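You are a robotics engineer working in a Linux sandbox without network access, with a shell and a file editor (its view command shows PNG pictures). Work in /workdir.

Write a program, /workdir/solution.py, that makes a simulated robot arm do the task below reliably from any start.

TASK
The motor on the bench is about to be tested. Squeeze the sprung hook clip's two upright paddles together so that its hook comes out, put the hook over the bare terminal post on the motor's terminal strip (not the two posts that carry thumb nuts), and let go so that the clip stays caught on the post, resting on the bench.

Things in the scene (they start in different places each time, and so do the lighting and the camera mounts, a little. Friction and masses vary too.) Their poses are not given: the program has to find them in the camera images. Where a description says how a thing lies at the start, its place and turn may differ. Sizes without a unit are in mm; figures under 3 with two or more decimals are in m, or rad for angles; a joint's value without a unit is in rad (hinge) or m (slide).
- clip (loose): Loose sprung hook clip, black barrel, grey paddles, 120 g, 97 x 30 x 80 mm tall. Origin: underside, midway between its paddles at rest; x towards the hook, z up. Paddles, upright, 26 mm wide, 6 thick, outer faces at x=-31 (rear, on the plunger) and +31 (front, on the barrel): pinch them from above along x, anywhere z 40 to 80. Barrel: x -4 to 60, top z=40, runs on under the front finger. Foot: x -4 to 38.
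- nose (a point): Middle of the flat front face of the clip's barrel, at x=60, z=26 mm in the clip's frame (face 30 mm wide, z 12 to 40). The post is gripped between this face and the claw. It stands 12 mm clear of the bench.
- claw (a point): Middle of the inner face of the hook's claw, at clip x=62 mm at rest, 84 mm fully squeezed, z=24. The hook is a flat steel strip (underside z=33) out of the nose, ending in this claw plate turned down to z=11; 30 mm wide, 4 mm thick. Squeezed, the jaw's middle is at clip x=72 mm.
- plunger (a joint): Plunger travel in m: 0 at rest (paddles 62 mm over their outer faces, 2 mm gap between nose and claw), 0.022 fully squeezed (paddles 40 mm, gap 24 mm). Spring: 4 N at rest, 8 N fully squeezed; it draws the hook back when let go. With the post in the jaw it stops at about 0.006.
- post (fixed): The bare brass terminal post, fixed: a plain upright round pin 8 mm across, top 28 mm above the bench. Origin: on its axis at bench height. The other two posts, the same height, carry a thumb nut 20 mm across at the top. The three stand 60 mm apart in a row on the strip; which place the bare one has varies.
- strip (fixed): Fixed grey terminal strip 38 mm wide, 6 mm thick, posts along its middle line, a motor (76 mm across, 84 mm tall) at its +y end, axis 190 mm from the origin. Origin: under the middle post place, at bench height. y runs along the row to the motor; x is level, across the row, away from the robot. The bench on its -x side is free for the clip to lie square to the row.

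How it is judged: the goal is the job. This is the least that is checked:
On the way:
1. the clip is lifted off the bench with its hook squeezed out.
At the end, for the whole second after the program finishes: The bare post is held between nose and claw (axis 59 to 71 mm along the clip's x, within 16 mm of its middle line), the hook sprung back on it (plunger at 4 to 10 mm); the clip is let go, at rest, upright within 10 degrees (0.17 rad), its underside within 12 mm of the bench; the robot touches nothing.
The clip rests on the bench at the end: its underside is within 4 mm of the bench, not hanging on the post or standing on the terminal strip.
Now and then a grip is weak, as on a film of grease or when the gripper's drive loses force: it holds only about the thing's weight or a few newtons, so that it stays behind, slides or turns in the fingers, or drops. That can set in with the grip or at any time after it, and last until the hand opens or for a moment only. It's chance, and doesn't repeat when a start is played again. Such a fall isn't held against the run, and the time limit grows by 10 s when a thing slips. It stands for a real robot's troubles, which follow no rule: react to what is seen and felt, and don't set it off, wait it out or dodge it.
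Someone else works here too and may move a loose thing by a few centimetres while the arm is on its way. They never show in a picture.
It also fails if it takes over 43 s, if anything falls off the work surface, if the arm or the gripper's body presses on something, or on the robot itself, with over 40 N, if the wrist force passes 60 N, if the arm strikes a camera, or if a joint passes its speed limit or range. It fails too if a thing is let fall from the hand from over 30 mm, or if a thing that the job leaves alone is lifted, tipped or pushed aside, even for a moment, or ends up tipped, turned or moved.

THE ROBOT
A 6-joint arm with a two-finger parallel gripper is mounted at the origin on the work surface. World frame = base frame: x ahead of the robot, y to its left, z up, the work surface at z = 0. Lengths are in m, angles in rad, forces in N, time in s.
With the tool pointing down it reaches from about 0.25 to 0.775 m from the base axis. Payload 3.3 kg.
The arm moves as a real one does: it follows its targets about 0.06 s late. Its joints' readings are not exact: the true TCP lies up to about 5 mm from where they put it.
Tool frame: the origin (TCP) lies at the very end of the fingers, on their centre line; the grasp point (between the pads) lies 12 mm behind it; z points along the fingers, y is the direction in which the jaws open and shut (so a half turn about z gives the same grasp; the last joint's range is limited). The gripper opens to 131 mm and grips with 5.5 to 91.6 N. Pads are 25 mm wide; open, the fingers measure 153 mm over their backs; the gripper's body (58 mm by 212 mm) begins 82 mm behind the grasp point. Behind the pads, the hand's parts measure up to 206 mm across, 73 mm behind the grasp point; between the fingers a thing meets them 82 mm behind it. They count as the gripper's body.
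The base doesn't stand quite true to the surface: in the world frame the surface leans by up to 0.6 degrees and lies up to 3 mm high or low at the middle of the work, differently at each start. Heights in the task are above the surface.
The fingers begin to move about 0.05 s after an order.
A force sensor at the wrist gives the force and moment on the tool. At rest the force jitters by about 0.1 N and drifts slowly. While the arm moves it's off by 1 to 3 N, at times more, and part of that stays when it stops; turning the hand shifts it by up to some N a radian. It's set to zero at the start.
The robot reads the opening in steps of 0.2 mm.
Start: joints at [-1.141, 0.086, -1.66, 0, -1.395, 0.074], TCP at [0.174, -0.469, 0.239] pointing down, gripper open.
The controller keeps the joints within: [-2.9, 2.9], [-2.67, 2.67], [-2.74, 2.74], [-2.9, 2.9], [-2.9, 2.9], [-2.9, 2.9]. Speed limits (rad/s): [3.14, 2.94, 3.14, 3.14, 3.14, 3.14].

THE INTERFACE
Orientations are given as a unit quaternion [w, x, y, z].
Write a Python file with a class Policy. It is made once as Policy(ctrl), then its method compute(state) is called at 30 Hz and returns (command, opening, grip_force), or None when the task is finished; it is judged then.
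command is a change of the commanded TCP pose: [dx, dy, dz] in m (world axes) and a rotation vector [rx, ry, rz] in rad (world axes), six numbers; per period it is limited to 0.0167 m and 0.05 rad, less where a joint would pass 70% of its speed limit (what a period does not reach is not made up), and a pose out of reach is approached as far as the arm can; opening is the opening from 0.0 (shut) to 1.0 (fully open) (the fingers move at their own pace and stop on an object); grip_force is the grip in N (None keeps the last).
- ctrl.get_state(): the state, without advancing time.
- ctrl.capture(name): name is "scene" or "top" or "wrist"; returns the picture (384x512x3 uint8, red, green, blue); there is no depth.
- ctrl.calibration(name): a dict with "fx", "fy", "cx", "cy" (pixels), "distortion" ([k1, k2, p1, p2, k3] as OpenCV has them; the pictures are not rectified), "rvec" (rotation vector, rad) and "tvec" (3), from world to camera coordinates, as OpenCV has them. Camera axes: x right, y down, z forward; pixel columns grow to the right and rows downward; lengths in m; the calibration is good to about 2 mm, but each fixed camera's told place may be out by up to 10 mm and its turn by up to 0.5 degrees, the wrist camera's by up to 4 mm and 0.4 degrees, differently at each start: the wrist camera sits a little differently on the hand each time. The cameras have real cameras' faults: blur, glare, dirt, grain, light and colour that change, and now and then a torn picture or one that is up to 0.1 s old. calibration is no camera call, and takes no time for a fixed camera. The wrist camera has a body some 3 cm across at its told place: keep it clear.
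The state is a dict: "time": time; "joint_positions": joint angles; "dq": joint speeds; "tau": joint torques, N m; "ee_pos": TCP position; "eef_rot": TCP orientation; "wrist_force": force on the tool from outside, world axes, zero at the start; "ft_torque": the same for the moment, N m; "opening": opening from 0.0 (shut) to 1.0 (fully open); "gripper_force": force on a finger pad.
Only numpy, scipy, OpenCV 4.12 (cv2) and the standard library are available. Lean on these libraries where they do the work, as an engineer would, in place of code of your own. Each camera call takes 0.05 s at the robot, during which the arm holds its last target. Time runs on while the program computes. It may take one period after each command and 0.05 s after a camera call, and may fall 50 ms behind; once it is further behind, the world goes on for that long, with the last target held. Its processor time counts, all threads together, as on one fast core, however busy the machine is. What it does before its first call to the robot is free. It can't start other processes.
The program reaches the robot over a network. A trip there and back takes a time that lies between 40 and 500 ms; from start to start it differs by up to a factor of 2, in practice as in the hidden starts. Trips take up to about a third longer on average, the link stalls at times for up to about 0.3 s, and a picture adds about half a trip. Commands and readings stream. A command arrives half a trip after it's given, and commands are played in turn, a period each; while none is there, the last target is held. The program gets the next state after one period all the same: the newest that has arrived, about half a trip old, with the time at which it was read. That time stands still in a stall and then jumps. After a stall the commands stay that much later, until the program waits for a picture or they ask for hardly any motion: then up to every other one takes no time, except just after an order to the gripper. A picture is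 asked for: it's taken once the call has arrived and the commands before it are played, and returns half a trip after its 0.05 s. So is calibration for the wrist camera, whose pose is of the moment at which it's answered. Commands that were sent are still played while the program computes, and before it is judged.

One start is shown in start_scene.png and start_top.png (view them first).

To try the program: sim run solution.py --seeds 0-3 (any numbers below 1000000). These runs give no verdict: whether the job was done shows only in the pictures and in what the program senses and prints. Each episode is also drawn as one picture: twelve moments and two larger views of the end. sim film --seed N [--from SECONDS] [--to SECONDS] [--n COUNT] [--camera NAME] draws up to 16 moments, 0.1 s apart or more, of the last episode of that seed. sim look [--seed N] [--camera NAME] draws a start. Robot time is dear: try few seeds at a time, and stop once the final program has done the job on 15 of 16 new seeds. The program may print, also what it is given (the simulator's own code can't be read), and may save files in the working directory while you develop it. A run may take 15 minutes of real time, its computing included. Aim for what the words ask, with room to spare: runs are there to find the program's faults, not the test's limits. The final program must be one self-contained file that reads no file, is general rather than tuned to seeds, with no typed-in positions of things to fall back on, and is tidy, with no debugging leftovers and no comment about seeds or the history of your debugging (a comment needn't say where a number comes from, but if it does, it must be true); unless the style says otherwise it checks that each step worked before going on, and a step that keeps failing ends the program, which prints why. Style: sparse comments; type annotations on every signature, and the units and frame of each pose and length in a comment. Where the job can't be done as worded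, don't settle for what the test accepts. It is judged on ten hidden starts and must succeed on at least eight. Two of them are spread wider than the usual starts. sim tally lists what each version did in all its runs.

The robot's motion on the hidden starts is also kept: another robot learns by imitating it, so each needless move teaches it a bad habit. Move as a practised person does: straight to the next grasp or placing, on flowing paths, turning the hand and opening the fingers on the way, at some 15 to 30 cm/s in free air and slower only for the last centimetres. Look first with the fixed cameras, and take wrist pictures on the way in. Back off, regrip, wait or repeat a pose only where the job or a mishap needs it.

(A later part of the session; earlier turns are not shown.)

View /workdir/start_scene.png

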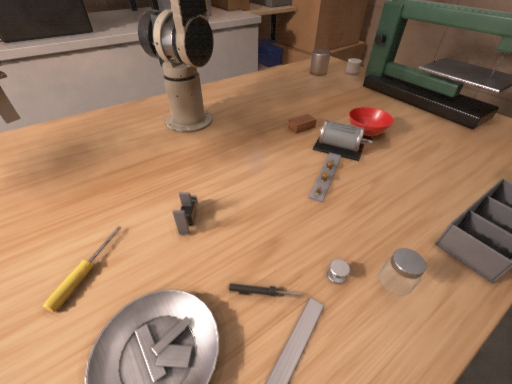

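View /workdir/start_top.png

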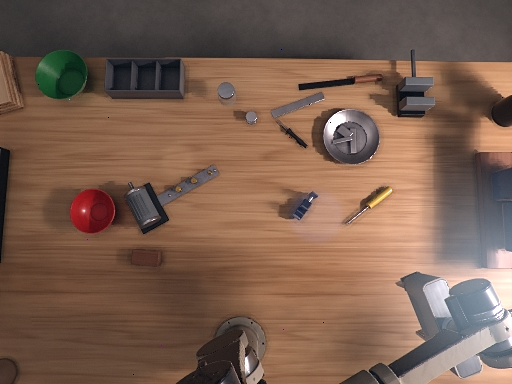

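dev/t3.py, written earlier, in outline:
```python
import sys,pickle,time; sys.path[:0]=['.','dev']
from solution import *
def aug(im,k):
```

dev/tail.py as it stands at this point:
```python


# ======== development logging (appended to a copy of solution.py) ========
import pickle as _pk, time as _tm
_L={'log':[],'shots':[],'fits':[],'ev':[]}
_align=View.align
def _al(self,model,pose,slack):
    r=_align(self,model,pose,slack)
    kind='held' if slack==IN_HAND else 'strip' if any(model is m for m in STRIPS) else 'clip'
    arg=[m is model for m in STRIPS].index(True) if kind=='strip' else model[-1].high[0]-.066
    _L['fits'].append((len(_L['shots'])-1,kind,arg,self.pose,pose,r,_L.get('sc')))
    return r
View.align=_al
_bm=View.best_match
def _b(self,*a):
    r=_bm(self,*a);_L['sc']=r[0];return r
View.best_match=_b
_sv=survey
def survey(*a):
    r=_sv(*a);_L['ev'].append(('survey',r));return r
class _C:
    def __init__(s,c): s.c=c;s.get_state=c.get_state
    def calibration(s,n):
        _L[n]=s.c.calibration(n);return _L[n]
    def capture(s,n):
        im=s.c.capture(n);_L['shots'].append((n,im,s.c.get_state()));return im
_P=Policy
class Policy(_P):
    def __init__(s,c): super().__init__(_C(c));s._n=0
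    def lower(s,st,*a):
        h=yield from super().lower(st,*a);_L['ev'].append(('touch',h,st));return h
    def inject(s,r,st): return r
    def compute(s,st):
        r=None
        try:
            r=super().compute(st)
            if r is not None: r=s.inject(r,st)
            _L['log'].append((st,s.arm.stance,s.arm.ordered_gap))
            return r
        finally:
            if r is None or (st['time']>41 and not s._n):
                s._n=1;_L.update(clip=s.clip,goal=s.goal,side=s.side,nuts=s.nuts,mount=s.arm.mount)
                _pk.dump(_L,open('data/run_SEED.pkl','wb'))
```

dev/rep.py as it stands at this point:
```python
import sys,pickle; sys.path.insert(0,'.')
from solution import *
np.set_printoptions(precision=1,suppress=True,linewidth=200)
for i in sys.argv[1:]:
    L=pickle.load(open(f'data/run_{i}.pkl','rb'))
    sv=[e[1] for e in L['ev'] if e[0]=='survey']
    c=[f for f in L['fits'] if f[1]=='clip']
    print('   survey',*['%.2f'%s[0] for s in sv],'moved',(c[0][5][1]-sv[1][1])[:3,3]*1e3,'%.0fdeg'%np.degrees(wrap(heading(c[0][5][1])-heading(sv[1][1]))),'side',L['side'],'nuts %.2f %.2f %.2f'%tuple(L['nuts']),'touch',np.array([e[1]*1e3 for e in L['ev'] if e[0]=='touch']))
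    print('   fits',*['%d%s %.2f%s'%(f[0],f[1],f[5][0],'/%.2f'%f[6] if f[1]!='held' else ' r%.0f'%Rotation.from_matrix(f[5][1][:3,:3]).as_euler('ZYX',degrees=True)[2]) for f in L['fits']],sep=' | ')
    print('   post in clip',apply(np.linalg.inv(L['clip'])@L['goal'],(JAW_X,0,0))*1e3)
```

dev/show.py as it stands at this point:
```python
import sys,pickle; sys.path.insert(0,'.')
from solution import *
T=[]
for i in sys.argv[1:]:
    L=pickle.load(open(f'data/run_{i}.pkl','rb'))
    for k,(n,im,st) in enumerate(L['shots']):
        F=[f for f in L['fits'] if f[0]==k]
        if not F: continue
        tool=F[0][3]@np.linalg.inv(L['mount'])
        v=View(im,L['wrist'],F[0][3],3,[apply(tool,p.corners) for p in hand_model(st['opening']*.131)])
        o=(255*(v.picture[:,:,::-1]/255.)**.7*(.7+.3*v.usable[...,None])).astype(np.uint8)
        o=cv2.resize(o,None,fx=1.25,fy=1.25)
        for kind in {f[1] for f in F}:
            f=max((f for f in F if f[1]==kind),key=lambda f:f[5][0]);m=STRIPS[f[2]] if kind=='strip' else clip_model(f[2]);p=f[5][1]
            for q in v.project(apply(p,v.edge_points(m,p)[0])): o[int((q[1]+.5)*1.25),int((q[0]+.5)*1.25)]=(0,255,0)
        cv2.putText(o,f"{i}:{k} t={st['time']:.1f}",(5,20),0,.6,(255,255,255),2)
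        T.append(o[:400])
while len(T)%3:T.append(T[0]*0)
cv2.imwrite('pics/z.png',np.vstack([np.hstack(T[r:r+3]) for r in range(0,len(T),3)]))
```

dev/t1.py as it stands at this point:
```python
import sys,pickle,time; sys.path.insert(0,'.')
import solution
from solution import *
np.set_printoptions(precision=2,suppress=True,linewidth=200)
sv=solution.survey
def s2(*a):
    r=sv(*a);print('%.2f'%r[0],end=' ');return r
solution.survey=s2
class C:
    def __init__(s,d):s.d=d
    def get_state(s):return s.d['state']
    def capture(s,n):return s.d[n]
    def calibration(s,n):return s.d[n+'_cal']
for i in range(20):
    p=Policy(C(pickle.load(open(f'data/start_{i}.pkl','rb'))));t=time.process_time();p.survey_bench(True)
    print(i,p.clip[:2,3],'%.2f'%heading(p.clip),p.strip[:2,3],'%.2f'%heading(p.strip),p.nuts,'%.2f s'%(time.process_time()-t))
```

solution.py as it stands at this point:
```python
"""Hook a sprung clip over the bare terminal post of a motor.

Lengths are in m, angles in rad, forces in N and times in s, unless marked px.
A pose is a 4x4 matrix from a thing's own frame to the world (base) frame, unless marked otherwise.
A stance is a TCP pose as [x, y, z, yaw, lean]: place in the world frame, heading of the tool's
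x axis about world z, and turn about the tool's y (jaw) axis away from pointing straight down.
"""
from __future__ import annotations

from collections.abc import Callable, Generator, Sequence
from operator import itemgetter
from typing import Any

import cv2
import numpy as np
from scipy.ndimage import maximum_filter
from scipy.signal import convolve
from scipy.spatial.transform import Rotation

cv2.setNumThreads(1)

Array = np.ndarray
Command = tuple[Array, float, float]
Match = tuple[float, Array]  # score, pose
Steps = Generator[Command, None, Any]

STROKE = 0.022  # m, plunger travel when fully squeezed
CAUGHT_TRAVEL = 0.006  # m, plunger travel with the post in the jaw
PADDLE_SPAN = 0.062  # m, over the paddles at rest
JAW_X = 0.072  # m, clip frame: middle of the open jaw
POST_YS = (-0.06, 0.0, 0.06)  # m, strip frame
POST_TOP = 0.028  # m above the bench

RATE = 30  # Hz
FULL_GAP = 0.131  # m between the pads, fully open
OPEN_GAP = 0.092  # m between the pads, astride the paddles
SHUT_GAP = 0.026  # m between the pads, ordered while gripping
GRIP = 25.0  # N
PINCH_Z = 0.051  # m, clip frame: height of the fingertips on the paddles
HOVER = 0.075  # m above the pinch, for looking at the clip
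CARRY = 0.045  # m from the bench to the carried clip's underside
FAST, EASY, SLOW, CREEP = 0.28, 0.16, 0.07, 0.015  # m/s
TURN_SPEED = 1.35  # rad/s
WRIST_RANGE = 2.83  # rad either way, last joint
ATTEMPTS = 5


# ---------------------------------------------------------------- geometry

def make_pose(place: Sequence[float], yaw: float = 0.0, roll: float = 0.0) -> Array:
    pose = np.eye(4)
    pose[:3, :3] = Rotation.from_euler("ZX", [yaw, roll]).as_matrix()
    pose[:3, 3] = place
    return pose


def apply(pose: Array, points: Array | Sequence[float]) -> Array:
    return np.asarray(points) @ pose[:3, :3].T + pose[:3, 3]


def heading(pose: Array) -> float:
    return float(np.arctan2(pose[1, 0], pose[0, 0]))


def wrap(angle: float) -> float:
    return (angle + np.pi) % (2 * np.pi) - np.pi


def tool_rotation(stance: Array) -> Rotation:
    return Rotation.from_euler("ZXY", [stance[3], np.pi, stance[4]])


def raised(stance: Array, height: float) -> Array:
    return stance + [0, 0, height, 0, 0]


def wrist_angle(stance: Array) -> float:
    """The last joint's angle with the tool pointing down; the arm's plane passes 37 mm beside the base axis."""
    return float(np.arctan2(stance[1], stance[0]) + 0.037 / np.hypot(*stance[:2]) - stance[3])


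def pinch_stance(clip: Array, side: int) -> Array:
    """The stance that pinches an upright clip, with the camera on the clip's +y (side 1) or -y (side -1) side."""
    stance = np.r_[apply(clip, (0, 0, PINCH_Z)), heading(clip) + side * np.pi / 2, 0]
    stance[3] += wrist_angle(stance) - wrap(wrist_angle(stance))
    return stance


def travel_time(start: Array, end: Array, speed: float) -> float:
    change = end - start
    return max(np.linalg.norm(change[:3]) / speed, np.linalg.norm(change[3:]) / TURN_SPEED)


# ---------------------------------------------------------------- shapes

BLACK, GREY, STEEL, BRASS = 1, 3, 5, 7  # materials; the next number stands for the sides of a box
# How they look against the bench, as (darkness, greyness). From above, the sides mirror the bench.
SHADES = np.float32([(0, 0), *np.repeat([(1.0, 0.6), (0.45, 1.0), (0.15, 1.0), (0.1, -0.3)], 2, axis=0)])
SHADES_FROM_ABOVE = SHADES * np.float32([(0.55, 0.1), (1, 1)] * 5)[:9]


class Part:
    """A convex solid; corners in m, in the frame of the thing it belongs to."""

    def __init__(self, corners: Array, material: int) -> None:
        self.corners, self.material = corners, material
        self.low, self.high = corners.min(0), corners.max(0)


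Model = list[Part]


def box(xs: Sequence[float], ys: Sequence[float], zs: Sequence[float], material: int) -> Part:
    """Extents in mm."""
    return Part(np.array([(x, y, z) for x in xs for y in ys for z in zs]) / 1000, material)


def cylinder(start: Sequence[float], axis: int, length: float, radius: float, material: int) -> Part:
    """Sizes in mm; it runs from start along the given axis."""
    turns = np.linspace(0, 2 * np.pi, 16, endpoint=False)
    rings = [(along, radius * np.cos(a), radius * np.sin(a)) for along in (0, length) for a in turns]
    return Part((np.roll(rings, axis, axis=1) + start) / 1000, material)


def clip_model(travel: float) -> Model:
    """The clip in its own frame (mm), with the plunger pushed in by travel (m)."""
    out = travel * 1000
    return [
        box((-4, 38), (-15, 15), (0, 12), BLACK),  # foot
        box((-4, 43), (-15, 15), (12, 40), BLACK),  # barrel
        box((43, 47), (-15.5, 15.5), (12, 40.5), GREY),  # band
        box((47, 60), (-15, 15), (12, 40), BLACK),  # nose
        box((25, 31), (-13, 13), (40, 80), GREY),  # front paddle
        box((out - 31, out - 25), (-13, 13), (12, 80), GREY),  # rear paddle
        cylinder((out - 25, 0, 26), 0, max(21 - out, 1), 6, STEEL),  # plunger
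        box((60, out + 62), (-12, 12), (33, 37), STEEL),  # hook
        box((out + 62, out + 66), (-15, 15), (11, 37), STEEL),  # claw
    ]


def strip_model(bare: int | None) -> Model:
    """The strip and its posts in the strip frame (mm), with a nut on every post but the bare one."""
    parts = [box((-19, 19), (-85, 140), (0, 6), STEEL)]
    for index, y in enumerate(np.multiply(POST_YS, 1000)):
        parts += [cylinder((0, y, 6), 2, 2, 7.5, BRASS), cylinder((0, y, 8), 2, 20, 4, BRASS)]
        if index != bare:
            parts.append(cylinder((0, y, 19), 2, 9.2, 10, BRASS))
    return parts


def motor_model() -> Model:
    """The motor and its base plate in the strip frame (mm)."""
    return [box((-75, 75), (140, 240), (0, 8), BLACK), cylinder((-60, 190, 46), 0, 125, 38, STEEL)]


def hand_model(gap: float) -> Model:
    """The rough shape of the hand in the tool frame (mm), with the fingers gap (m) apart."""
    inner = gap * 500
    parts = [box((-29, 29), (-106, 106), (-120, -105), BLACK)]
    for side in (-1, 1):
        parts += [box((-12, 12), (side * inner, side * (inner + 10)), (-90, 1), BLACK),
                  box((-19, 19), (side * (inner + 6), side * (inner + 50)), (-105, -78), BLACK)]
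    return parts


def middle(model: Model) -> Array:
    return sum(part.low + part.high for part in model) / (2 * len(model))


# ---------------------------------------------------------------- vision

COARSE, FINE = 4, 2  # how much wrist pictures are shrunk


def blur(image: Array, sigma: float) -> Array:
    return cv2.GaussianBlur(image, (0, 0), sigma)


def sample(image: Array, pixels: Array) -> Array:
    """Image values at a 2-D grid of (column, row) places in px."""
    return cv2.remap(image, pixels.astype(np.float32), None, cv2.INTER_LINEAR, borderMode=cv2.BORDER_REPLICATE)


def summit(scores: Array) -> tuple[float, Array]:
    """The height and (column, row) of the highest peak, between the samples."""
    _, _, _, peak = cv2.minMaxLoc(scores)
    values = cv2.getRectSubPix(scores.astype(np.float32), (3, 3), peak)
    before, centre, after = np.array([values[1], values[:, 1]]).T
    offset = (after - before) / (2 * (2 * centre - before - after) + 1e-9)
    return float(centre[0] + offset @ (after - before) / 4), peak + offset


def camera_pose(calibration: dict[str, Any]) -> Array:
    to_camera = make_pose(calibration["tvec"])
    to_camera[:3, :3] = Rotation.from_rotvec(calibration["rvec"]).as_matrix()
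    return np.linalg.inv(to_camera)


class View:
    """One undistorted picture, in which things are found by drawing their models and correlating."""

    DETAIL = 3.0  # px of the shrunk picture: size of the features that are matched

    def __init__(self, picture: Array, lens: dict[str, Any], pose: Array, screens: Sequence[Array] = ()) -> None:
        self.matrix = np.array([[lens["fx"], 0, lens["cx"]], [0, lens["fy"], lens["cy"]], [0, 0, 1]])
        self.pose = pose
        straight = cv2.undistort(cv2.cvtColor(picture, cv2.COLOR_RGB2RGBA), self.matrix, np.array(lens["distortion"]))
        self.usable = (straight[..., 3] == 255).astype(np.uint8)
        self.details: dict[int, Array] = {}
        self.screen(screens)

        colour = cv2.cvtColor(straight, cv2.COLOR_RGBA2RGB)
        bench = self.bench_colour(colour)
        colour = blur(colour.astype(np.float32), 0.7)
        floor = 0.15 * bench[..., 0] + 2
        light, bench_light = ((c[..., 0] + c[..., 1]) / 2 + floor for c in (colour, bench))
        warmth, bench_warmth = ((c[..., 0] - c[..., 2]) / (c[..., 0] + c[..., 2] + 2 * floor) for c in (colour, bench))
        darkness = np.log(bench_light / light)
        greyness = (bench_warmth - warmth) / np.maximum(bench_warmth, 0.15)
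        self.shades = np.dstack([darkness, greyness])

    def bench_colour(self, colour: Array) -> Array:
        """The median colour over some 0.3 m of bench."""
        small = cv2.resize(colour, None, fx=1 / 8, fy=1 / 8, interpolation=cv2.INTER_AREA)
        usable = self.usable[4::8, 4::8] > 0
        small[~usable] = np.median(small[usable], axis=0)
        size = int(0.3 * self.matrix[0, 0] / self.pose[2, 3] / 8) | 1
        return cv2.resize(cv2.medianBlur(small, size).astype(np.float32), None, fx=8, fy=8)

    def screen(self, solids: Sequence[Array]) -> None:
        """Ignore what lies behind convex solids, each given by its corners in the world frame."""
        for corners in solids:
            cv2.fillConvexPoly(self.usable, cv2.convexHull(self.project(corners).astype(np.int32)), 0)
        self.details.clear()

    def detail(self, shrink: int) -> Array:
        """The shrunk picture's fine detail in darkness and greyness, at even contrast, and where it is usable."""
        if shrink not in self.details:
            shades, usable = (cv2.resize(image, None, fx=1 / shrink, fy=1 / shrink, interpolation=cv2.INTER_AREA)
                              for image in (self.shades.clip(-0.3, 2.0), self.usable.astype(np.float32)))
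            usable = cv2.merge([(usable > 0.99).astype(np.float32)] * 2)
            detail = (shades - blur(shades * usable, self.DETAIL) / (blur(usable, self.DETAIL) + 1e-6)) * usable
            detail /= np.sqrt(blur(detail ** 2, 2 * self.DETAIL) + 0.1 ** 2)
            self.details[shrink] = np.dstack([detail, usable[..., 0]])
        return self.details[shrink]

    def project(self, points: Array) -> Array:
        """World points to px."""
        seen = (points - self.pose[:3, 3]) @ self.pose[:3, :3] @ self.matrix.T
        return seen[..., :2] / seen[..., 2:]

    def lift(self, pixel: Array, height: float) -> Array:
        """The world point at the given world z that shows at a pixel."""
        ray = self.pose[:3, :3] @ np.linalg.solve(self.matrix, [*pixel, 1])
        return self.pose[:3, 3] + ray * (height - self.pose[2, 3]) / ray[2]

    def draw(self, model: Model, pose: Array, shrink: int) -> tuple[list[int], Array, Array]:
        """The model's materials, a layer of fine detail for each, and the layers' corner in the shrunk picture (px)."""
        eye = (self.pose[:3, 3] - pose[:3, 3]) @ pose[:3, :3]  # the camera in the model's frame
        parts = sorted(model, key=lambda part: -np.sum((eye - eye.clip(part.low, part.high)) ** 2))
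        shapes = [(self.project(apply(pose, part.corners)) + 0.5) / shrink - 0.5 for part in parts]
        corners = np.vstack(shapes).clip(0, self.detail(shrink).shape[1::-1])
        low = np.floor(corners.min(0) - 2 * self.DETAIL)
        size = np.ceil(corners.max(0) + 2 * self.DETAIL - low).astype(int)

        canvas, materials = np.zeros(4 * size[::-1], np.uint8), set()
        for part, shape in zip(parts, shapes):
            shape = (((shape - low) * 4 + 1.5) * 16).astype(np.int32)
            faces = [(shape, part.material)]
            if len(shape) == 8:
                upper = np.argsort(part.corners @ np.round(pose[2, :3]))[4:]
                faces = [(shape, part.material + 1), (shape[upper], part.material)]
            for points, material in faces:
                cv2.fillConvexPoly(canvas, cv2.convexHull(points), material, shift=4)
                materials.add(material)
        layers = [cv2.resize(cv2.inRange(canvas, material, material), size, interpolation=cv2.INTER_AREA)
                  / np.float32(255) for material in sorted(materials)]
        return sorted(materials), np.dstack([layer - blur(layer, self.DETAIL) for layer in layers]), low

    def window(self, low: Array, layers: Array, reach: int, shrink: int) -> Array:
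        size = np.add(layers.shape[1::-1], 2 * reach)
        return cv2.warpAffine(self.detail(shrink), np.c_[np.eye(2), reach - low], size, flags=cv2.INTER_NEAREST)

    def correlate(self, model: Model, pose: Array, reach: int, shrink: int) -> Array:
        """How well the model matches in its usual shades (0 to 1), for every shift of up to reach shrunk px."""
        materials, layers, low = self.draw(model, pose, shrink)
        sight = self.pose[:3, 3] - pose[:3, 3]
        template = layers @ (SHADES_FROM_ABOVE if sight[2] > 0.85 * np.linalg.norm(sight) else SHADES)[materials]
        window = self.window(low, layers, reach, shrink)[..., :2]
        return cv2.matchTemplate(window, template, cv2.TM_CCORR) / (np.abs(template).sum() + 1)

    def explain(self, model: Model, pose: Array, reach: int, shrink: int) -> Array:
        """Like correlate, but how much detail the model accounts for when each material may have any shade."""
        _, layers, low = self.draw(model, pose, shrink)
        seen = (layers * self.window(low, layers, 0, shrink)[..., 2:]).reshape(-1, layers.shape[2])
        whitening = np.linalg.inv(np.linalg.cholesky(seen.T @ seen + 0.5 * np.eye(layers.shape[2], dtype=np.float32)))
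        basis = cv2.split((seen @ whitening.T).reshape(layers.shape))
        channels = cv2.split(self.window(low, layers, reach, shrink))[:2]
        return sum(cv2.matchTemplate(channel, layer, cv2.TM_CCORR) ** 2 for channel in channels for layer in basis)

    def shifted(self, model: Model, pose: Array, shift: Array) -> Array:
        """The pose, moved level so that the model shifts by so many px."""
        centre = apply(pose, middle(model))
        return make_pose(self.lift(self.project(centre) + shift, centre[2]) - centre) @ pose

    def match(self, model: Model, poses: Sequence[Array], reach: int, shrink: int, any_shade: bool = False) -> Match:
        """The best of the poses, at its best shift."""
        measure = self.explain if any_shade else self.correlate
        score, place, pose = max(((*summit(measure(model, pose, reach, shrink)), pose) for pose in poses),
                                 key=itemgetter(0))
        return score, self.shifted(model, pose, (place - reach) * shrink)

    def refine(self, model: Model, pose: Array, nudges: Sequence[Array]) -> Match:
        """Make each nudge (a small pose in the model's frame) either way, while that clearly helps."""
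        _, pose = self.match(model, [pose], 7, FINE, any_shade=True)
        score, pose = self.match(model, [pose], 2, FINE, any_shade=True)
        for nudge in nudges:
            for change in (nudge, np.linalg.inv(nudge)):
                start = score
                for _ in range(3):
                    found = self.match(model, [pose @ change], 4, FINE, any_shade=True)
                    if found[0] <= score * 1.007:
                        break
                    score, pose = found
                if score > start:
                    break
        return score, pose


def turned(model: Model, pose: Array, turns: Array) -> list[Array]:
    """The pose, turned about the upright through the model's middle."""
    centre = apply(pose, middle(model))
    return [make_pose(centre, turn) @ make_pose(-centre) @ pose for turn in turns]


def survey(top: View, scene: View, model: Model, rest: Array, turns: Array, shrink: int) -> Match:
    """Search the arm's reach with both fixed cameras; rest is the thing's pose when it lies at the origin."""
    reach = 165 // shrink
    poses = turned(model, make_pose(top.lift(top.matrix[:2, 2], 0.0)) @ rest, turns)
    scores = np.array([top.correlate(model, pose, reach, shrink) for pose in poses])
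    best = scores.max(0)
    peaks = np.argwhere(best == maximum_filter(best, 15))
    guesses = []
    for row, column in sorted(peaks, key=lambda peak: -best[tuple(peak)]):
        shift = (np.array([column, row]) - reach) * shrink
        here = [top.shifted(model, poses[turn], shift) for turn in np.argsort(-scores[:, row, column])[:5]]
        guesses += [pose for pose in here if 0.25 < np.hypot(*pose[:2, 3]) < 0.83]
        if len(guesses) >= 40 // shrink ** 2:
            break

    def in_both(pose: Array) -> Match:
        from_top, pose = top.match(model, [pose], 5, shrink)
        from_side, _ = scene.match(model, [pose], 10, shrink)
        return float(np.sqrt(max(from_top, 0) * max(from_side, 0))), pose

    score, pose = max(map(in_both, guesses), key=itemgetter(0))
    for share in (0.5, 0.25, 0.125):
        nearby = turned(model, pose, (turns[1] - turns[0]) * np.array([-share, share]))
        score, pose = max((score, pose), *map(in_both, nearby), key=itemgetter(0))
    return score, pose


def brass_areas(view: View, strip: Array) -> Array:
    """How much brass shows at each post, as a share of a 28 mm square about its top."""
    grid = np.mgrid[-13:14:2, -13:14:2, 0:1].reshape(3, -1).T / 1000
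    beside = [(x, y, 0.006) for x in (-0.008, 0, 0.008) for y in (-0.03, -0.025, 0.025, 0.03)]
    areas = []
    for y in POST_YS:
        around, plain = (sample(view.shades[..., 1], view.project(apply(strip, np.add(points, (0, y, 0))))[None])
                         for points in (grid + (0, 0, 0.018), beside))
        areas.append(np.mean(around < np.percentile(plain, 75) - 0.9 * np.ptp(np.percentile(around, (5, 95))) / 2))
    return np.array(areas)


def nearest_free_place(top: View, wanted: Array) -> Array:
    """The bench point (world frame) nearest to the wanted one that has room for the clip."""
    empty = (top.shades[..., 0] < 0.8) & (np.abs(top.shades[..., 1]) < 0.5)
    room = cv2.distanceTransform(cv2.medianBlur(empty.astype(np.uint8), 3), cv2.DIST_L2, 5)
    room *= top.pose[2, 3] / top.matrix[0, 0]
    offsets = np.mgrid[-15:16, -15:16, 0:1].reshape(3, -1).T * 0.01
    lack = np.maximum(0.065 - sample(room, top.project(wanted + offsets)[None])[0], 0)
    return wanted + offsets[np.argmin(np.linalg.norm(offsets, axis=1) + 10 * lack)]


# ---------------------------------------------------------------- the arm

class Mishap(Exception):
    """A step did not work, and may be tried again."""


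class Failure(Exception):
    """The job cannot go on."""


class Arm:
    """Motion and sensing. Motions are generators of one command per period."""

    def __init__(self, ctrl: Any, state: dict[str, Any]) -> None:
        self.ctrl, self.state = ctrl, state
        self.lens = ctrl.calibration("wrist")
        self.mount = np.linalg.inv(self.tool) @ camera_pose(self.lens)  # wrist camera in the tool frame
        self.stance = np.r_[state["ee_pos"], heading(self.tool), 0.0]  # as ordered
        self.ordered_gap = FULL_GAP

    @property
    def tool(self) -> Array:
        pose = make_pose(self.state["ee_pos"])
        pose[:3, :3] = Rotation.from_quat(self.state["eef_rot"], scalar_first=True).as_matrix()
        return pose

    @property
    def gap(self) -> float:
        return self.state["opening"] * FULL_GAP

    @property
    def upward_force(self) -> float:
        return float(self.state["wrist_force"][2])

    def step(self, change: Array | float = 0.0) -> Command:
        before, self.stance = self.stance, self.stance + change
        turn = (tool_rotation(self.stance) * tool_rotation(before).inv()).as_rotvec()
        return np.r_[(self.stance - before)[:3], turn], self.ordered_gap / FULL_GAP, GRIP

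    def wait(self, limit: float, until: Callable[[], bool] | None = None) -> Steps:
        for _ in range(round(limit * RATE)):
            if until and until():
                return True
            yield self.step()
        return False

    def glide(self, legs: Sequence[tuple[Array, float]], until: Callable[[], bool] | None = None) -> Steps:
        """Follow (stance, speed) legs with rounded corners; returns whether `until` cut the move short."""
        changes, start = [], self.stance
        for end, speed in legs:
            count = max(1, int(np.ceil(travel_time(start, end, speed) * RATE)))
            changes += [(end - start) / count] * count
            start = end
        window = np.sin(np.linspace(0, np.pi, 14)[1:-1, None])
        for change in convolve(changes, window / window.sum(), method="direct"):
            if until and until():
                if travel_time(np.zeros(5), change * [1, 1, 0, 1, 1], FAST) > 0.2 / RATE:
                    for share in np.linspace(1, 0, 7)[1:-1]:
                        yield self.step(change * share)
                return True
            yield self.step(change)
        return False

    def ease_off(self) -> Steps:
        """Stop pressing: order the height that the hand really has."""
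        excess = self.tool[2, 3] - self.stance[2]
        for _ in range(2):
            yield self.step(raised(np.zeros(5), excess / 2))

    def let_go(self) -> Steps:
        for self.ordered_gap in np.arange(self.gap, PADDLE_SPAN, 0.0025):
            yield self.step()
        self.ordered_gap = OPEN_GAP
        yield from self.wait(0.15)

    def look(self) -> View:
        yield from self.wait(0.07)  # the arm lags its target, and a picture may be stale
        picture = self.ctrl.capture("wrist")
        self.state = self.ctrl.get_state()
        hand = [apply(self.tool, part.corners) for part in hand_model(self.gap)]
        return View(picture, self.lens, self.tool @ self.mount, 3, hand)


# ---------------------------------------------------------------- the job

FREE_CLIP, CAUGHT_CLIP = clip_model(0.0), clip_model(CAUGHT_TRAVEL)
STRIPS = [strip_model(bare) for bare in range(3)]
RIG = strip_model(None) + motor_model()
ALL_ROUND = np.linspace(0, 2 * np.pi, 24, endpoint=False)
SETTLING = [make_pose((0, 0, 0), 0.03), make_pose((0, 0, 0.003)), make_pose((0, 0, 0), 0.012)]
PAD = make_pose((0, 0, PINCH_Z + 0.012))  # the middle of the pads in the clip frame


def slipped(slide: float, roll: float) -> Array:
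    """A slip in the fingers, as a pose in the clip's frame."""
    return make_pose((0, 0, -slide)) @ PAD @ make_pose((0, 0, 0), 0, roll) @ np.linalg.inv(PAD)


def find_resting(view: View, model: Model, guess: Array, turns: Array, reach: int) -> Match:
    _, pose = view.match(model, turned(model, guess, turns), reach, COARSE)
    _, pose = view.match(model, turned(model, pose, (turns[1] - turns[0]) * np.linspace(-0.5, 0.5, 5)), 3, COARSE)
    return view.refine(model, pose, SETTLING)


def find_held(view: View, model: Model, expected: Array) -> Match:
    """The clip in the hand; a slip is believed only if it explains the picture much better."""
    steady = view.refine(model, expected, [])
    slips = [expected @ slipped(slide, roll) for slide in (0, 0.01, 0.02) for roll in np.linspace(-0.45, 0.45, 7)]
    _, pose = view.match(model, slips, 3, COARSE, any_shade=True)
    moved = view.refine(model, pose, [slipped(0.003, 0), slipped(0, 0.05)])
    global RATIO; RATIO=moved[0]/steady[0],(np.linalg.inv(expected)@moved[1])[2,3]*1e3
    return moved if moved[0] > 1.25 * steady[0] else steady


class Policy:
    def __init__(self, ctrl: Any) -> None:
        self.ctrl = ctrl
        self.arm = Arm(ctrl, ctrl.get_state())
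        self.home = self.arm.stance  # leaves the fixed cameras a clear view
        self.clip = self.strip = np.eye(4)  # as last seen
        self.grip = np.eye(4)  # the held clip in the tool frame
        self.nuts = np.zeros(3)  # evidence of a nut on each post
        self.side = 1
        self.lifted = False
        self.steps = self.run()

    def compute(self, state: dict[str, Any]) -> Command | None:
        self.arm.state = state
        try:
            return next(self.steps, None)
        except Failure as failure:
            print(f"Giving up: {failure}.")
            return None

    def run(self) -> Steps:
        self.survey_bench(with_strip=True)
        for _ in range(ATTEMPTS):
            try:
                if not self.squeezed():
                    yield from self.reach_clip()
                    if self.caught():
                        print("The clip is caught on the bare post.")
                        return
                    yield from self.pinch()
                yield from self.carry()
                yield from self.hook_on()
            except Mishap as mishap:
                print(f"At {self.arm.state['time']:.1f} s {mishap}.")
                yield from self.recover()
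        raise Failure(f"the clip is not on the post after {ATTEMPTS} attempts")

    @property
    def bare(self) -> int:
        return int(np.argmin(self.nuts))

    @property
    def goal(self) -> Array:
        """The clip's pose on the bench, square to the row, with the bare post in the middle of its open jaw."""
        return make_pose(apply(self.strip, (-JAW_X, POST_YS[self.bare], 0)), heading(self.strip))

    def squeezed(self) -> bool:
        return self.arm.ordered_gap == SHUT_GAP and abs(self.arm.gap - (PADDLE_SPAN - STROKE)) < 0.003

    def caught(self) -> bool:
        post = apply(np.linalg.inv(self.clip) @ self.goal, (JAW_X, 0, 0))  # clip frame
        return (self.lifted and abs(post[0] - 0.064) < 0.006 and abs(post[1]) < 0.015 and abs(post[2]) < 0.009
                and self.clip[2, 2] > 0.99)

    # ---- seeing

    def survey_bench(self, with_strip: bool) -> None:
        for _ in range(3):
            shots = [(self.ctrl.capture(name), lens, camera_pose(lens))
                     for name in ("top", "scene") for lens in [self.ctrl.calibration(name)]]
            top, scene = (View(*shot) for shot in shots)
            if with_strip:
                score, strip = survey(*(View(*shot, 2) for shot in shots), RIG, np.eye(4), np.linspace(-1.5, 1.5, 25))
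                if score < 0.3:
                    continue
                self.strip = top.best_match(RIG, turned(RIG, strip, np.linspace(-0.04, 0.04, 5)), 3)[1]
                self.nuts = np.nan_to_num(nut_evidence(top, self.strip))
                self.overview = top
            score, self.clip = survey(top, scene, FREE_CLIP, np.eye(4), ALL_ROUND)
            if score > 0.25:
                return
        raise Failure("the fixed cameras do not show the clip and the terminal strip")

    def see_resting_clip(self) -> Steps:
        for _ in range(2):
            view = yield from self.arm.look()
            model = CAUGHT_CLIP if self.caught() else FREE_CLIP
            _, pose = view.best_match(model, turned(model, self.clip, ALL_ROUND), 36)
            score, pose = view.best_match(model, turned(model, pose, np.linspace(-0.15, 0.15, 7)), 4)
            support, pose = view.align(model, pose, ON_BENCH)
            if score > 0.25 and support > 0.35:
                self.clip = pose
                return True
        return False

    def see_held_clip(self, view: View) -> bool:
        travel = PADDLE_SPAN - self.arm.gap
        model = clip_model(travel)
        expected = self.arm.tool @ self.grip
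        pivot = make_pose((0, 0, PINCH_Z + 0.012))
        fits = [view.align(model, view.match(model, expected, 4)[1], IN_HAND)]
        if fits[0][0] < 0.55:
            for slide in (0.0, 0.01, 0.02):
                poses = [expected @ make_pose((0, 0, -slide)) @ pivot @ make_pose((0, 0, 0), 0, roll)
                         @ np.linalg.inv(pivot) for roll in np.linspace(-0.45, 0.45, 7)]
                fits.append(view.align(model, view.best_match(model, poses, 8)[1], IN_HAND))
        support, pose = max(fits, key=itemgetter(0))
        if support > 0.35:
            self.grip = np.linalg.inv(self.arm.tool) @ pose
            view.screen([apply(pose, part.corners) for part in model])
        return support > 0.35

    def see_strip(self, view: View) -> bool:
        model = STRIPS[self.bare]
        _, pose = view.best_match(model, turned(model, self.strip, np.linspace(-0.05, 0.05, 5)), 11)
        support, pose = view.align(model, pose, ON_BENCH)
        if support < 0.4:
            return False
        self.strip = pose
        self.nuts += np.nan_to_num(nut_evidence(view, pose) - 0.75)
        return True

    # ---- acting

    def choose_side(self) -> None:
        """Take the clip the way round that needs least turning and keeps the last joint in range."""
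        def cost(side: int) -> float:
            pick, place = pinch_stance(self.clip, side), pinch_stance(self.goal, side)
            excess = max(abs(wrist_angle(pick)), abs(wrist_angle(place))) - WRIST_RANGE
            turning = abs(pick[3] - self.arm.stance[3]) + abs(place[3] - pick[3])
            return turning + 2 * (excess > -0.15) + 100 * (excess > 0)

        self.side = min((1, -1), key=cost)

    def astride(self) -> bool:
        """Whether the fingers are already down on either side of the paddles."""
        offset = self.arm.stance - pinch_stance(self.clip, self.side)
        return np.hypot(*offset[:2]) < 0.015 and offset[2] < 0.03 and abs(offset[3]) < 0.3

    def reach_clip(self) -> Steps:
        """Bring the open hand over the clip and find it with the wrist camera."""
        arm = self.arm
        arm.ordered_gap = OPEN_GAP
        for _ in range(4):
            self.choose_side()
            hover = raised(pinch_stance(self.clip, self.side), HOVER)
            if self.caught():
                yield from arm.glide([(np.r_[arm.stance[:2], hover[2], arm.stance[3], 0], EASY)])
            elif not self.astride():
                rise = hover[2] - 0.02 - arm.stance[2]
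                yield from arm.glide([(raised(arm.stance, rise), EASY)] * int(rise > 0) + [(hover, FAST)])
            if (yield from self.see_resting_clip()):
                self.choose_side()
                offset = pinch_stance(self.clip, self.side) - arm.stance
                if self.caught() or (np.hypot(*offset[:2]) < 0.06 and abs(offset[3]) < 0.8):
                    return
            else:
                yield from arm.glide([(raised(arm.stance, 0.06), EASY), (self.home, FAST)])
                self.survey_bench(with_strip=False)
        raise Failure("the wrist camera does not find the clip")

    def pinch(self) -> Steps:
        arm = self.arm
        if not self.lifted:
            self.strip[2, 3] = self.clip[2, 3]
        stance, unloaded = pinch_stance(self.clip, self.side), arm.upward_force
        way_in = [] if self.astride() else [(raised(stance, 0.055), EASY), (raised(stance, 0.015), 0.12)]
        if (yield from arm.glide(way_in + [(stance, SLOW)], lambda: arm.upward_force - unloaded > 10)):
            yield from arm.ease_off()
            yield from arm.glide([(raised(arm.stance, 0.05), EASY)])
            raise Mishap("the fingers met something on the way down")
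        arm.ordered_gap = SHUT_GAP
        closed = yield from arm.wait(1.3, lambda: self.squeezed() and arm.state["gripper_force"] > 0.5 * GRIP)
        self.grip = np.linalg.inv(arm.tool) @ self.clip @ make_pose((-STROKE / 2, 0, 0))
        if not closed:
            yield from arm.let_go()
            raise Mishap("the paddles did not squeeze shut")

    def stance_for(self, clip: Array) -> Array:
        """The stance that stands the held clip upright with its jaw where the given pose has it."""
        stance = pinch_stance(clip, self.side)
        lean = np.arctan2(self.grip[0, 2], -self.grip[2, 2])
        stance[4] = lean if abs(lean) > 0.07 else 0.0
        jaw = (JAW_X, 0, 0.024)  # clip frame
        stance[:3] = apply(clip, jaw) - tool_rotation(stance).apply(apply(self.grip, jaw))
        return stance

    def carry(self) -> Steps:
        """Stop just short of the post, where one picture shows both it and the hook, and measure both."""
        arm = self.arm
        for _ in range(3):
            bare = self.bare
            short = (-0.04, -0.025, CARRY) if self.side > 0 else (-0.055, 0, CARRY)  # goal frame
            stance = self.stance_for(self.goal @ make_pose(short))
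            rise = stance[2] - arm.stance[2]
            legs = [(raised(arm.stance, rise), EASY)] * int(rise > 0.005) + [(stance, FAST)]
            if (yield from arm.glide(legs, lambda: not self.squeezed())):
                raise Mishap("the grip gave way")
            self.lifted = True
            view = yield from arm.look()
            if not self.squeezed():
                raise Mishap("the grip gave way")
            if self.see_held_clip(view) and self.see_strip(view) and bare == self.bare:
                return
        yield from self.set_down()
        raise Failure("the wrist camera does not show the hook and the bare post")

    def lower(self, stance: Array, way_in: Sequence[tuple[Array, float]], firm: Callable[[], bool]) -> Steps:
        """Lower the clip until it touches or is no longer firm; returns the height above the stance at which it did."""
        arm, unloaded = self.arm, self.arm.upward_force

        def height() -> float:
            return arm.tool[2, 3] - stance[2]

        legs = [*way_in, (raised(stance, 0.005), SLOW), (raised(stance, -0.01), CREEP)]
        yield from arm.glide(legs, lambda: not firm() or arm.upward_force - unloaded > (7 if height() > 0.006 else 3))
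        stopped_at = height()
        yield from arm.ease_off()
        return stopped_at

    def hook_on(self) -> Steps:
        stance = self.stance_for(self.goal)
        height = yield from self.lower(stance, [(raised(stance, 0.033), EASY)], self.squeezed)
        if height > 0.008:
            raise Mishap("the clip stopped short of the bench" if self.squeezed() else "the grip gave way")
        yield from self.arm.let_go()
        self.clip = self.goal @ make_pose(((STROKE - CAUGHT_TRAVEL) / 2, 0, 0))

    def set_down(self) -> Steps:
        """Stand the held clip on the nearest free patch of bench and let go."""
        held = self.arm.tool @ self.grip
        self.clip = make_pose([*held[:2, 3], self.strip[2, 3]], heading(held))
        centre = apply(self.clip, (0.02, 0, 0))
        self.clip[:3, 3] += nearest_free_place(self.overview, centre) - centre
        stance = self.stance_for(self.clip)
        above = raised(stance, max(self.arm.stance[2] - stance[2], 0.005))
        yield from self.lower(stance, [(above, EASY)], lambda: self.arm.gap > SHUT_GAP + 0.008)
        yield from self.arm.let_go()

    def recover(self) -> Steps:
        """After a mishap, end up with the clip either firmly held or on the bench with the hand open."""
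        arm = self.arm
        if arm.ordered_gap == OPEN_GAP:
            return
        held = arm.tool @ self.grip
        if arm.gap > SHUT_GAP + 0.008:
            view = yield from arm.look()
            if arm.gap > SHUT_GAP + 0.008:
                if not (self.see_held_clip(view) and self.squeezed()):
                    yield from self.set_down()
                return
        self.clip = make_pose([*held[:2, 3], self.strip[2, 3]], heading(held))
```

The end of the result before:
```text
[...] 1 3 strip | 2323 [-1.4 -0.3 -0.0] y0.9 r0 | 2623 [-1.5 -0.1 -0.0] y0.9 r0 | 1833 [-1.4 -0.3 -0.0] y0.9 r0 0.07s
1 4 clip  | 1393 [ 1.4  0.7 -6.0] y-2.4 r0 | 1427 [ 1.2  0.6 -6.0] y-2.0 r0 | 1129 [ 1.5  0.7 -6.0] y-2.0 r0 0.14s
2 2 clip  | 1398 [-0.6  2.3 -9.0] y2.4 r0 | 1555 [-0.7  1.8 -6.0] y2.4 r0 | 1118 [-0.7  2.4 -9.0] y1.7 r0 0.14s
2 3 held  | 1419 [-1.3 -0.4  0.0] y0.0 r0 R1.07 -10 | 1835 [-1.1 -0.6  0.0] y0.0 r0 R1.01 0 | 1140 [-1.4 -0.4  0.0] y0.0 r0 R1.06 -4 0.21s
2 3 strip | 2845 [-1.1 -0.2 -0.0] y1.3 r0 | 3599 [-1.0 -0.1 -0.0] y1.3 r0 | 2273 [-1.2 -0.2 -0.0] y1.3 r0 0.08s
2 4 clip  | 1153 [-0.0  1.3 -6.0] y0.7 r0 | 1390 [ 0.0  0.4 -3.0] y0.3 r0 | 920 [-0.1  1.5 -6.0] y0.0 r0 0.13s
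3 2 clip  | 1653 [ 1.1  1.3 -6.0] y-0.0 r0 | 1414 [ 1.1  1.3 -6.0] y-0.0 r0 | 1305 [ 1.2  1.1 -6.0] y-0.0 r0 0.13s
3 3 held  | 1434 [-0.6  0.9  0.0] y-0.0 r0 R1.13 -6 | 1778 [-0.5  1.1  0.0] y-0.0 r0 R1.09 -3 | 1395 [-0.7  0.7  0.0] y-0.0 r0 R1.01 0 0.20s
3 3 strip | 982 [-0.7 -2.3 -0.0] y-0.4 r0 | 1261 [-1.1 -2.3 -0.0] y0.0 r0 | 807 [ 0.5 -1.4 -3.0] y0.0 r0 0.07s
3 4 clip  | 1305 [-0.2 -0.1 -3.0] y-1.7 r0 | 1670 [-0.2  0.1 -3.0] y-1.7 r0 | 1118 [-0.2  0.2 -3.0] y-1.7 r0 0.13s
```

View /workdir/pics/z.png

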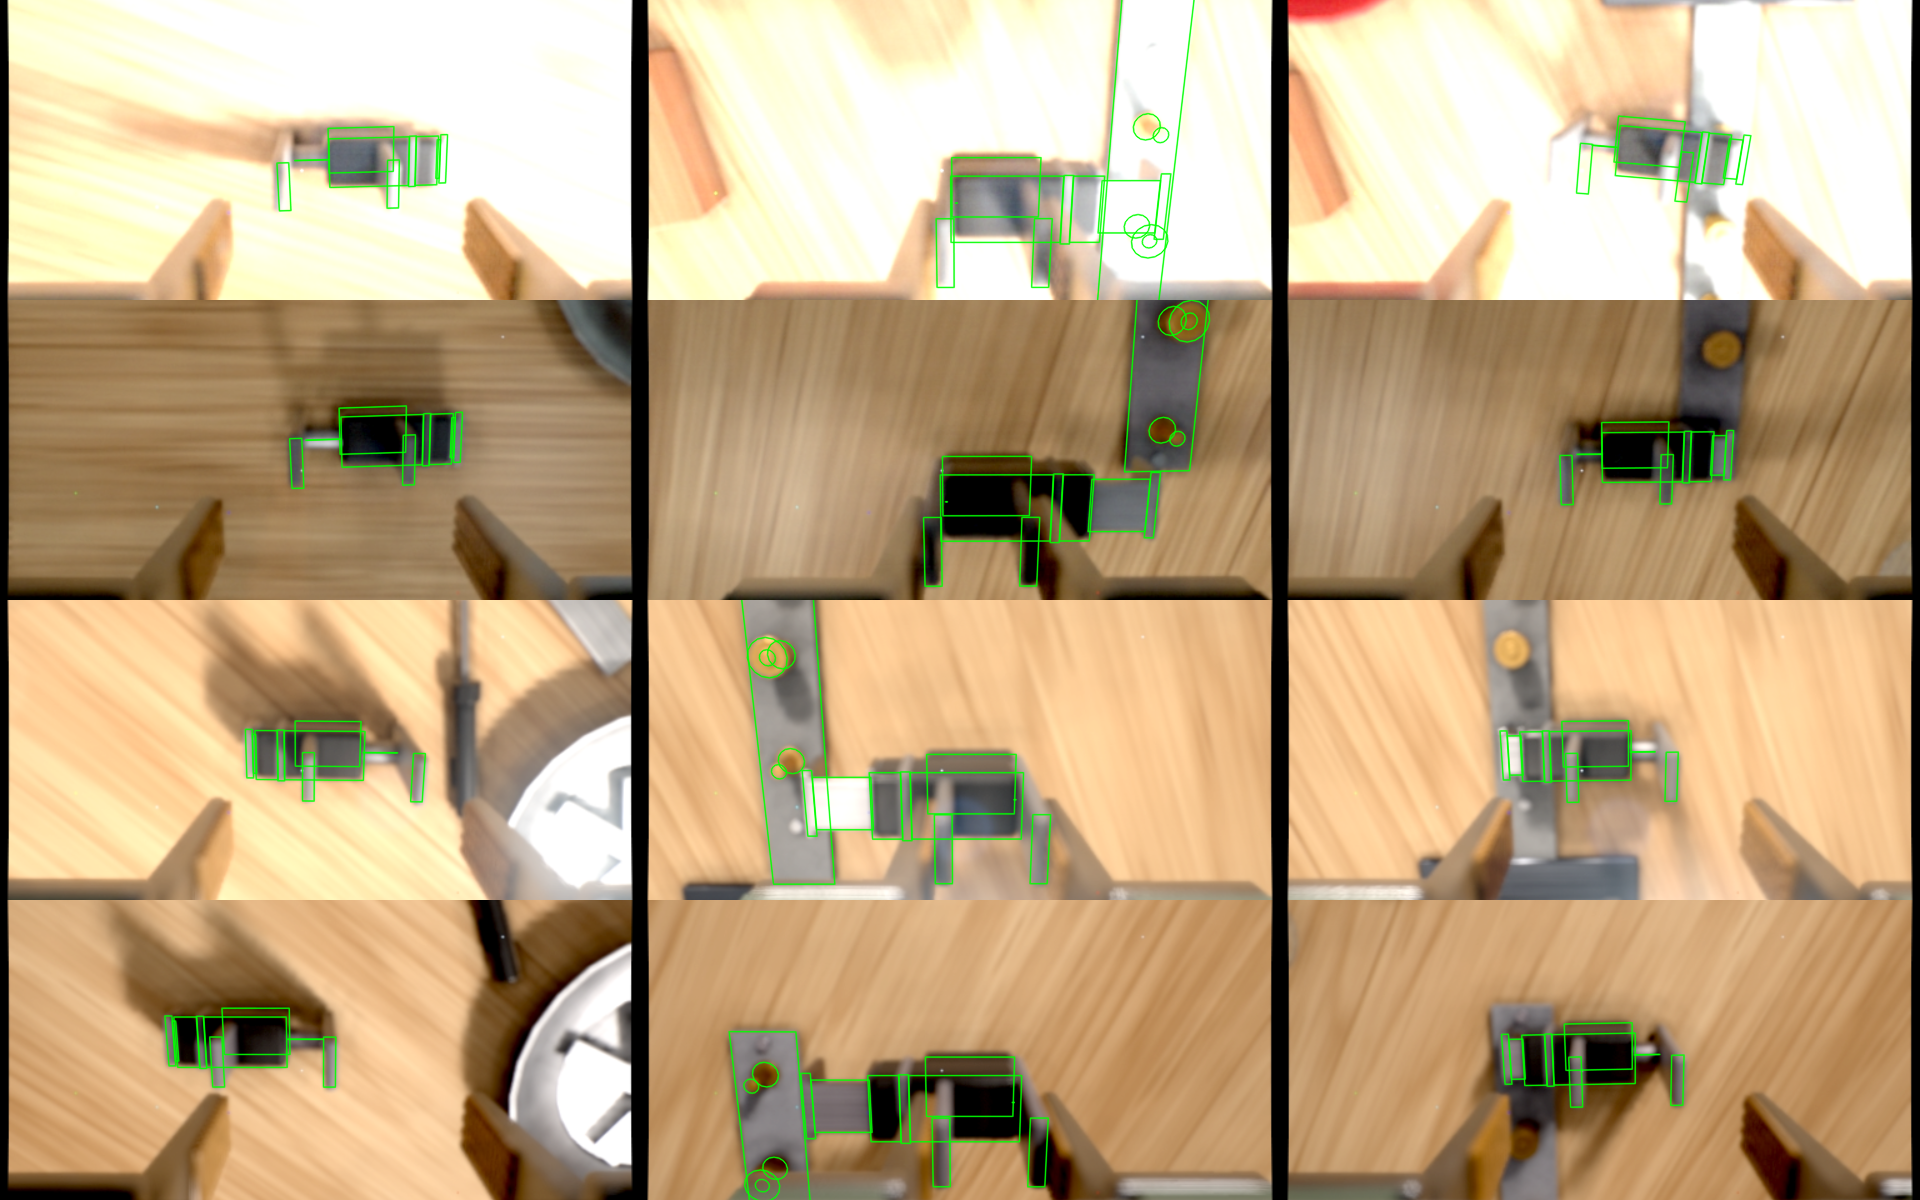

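```bash
cd /workdir; python3 - <<'E'
exec(open('dev/ed.py').read())
cut('def brass_areas','def nearest_free_place','')
rep('PINCH_Z = 0.051','PINCH_Z = 0.052')
cut('SETTLING =','\n\nclass Policy','''PAD = make_pose((0, 0, PINCH_Z + 0.012))  # the middle of the pads in the clip frame


def slipped(slide: float, roll: float) -> Array:
    """A slip in the fingers, as a pose in the clip's frame."""
    return make_pose((0, 0, -slide)) @ PAD @ make_pose((0, 0, 0), 0, roll) @ np.linalg.inv(PAD)


def find_resting(view: View, model: Model, guess: Array, turns: Array, reach: int) -> Match:
    """Find a thing on the bench in a wrist picture, within reach (shrunk px) of the guess."""
    _, pose = view.match(model, turned(model, guess, turns), reach, COARSE)
    nearby = turned(model, pose, (turns[1] - turns[0]) * np.linspace(-0.5, 0.5, 5))
    score, pose = view.match(model, nearby, 3, COARSE)
    return score, view.match(model, turned(model, pose, np.linspace(-0.02, 0.02, 3)), 5, FINE, any_shade=True)[1]


def find_held(view: View, model: Model, expected: Array) -> Match:
    """Find the clip in the hand; a slip is believed only if it explains the picture much better."""
    steady = view.refine(model, expected, [])
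    slips = [expected @ slipped(slide, roll) for slide in (0.003, 0.015) for roll in np.linspace(-0.45, 0.45, 7)]
    _, pose = view.match(model, slips, 3, COARSE, any_shade=True)
    moved = view.refine(model, pose, [slipped(0.003, 0), slipped(0, 0.05)])
    _, pose = moved if moved[0] > 1.25 * steady[0] else steady
    return view.match(model, [pose], 1, COARSE)[0], pose


def bare_evidence(view: View, strip: Array, shrink: int) -> Array:
    """For each post, how well the picture is explained if it is the bare one, as a share of the best."""
    scores = np.array([view.match(model, [strip], 3, shrink, any_shade=True)[0] for model in STRIPS])
    return scores / scores.max()
''')
rep("self.nuts = np.zeros(3)  # evidence of a nut on each post","self.bareness = np.zeros(3)  # evidence for each post")
rep("int(np.argmin(self.nuts))","int(np.argmax(self.bareness))")
cut('    def survey_bench','    # ---- acting','''    def survey_bench(self, with_strip: bool) -> None:
        for _ in range(3):
            top, scene = (View(self.ctrl.capture(name), lens, camera_pose(lens))
                          for name in ("top", "scene") for lens in [self.ctrl.calibration(name)])
            if with_strip:
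                score, strip = survey(top, scene, RIG, np.eye(4), np.linspace(-1.5, 1.5, 21), 2)
                if score < 0.35:
                    continue
                _, self.strip = top.match(RIG, turned(RIG, strip, np.linspace(-0.02, 0.02, 3)), 3, 1)
                _, from_side = scene.match(RIG, [self.strip], 12, 1)
                self.bareness = bare_evidence(top, self.strip, 1) + bare_evidence(scene, from_side, 1)
                self.overview = top
            score, self.clip = survey(top, scene, FREE_CLIP, np.eye(4), ALL_ROUND, 1)
            if score > 0.25:
                return
        raise Failure("the fixed cameras do not show the clip and the terminal strip")

    def see_resting_clip(self) -> Steps:
        for _ in range(2):
            view = yield from self.arm.look()
            model = CAUGHT_CLIP if self.caught() else FREE_CLIP
            score, pose = find_resting(view, model, self.clip, ALL_ROUND, 27)
            if score > 0.2:
                self.clip = pose
                return True
        return False

    def see_held_clip(self, view: View) -> bool:
        model = clip_model(PADDLE_SPAN - self.arm.gap)
        score, pose = find_held(view, model, self.arm.tool @ self.grip)
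        if score < 0.12:
            return False
        self.grip = np.linalg.inv(self.arm.tool) @ pose
        view.screen([apply(pose, part.corners) for part in model])
        return True

    def see_strip(self, view: View) -> bool:
        score, pose = find_resting(view, STRIPS[self.bare], self.strip, np.linspace(-0.03, 0.03, 3), 9)
        if score < 0.15:
            return False
        self.strip = pose
        self.bareness += bare_evidence(view, pose, FINE)
        return True

''')
save()
E
python3 - <<'E'
s=open('/workdir/dev/tail.py').read()
i=s.index('_align=');j=s.index('_sv=')
s=s[:i]+'''_fr,_fh,_be,_rf=find_resting,find_held,bare_evidence,View.refine
def _note(view,model,guess,r,kind,extra=None):
    if any(model is m for m in STRIPS): kind,arg='strip',[m is model for m in STRIPS].index(True)
    else: arg=model[-1].high[0]-.066
    _L['fits'].append((len(_L['shots'])-1,kind,arg,view.pose,guess,r,extra));return r
def find_resting(v,m,g,*a): return _note(v,m,g,_fr(v,m,g,*a),'clip')
def _r(*a):
    r=_rf(*a);_L.setdefault('rf',[]).append(r[0]);return r
View.refine=_r
def find_held(v,m,g):
    r=_fh(v,m,g);return _note(v,m,g,r,'held',_L['rf'][-1]/_L['rf'][-2])
def bare_evidence(*a):
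    r=_be(*a);_L['ev'].append(('bare',r));return r
'''+s[j:].replace('nuts=s.nuts,','')
open('/workdir/dev/tail.py','w').write(s)
E
cat > dev/rep.py <<'E'
import sys,pickle; sys.path.insert(0,'.')
from solution import *
np.set_printoptions(precision=1,suppress=True,linewidth=200)
for i in sys.argv[1:]:
    L=pickle.load(open(f'data/run_{i}.pkl','rb'));ev=lambda k:[e[1] for e in L['ev'] if e[0]==k]
    print('   survey',*['%.2f'%s[0] for s in ev('survey')],'side',L['side'],'bare',*[(100*b).astype(int) for b in ev('bare')],'touch',np.array(ev('touch'))*1e3,'post in clip',apply(np.linalg.inv(L['clip'])@L['goal'],(JAW_X,0,0))[:2]*1e3)
    def one(f):
        d=np.linalg.inv(f[4])@f[5][1];e=Rotation.from_matrix(d[:3,:3]).as_euler('ZYX',degrees=True)
        return '%d%s %.2f %s %s'%(f[0],f[1],f[5][0],np.round(d[:3,3]*1e3).astype(int),'r%.0f R%.2f'%(e[2],f[6]) if f[1]=='held' else 'y%.0f'%e[0])
    print('   '+' | '.join(map(one,L['fits'])))
E
cat > dev/show.py <<'E'
import sys,pickle; sys.path[:0]=['.','dev']
from solution import *
from t3 import outline
T=[]
for i in sys.argv[1:]:
    L=pickle.load(open(f'data/run_{i}.pkl','rb'))
    for k,(n,im,st) in enumerate(L['shots']):
        F=[f for f in L['fits'] if f[0]==k]
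        if not F: continue
        v=View(im,L['wrist'],F[0][3])
        o=np.ascontiguousarray((255*(cv2.undistort(im,v.matrix,L['wrist']['distortion'])[:,:,::-1]/255.)**.7).astype(np.uint8))
        for kind in {f[1] for f in F}:
            f=max((f for f in F if f[1]==kind),key=lambda f:f[5][0]);outline(o,v,STRIPS[f[2]] if kind=='strip' else clip_model(f[2]),f[5][1],1)
        o=o[50:300,56:456].copy();cv2.putText(o,f"{i}:{k} t={st['time']:.1f}",(5,15),0,.5,(255,0,0),2);T.append(o)
n=3 if len(T)<=9 else 5
while len(T)%n:T.append(T[0]*0)
cv2.imwrite('pics/z.png',np.vstack([np.hstack(T[r:r+n]) for r in range(0,len(T),n)]))
E
sed -i 's/p.nuts/p.bareness/' dev/t1.py; sed -i 's/^solution.survey=s2/solution.survey=s2\nbe=solution.bare_evidence\ndef b2(*a):\n    r=be(*a);print(r,end=" ");return r\nsolution.bare_evidence=b2/' dev/t1.py; OMP_NUM_THREADS=1 python3 dev/t1.py
```

```text
0.86 [0.96 0.88 1.  ] [0.88 0.99 1.  ] 0.63 0 [ 0.44 -0.15] -1.24 [0.58 0.15] -0.41 [1.84 1.87 2.  ] 0.72 s
0.80 [1.   0.87 0.87] [1.   0.88 0.88] 0.57 1 [ 0.57 -0.16] -1.54 [0.67 0.15] 0.28 [2.   1.75 1.75] 0.72 s
0.83 [0.89 0.9  1.  ] [0.88 0.99 1.  ] 0.51 2 [ 0.62 -0.18] 2.29 [0.58 0.11] -0.36 [1.77 1.89 2.  ] 0.68 s
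0.85 [1.   0.89 0.89] [1. 1. 1.] 0.44 3 [ 0.59 -0.2 ] 2.26 [0.58 0.11] 0.47 [2.   1.89 1.89] 0.69 s
0.85 [0.89 1.   0.98] [0.92 1.   0.98] 0.61 4 [ 0.55 -0.1 ] -2.16 [0.6  0.07] -0.60 [1.81 2.   1.96] 0.70 s
0.83 [0.85 1.   0.95] [0.86 1.   0.96] 0.47 5 [ 0.52 -0.13] -1.44 [0.59 0.19] -0.04 [1.71 2.   1.91] 0.74 s
0.85 [0.93 1.   0.89] [0.89 1.   0.98] 0.65 6 [ 0.51 -0.1 ] -2.91 [ 0.58 -0.05] -0.11 [1.82 2.   1.87] 0.67 s
0.84 [0.87 1.   0.96] [0.84 1.   0.97] 0.57 7 [ 0.5  -0.14] 1.21 [0.66 0.04] -0.32 [1.71 2.   1.93] 0.70 s
0.89 [0.87 0.86 1.  ] [0.83 1.   1.  ] 0.67 8 [ 0.59 -0.09] -2.16 [0.57 0.15] 0.41 [1.7  1.86 2.  ] 0.73 s
0.82 [0.84 1.   0.87] [0.76 1.   1.  ] 0.53 9 [ 0.53 -0.17] 1.93 [0.57 0.19] 0.62 [1.6  2.   1.87] 0.72 s
0.90 [0.9 0.9 1. ] [0.89 0.98 1.  ] 0.58 10 [ 0.51 -0.26] 0.07 [0.58 0.1 ] -0.51 [1.79 1.88 2.  ] 0.72 s
0.83 [0.84 0.85 1.  ] [0.89 0.89 1.  ] 0.55 11 [ 0.49 -0.22] 2.52 [0.57 0.08] -0.79 [1.73 1.73 2.  ] 0.74 s
0.82 [0.87 1.   0.97] [0.87 1.   1.  ] 0.55 12 [ 0.46 -0.29] 1.90 [0.69 0.2 ] -0.13 [1.75 2.   1.97] 0.74 s
0.85 [0.94 0.93 1.  ] [0.8 1.  1. ] 0.55 13 [ 0.48 -0.14] 0.16 [0.57 0.16] 0.11 [1.73 1.93 2.  ] 0.75 s
0.83 [1.   0.85 0.85] [1.   0.91 0.91] 0.56 14 [ 0.56 -0.26] -1.96 [0.57 0.17] 0.56 [2.   1.76 1.76] 0.72 s
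0.86 [0.88 0.86 1.  ] [0.89 0.97 1.  ] 0.56 15 [ 0.47 -0.22] 2.16 [0.52 0.16] -0.34 [1.77 1.84 2.  ] 0.68 s
0.81 [0.88 1.   0.86] [0.8 1.  1. ] 0.49 16 [ 0.58 -0.22] 3.11 [0.66 0.1 ] 0.04 [1.69 2.   1.86] 0.70 s
0.88 [0.93 0.88 1.  ] [0.91 1.   1.  ] 0.66 17 [ 0.45 -0.14] -2.88 [ 0.55 -0.02] -0.34 [1.84 1.87 2.  ] 0.74 s
0.90 [0.92 1.   0.84] [0.91 1.   0.89] 0.62 18 [ 0.52 -0.21] 1.41 [0.5  0.08] -0.71 [1.84 2.   1.73] 0.77 s
0.88 [0.86 1.   0.97] [0.92 1.   0.99] 0.56 19 [ 0.43 -0.11] -0.03 [0.59 0.18] -0.68 [1.79 2.   1.96] 0.71 s
```

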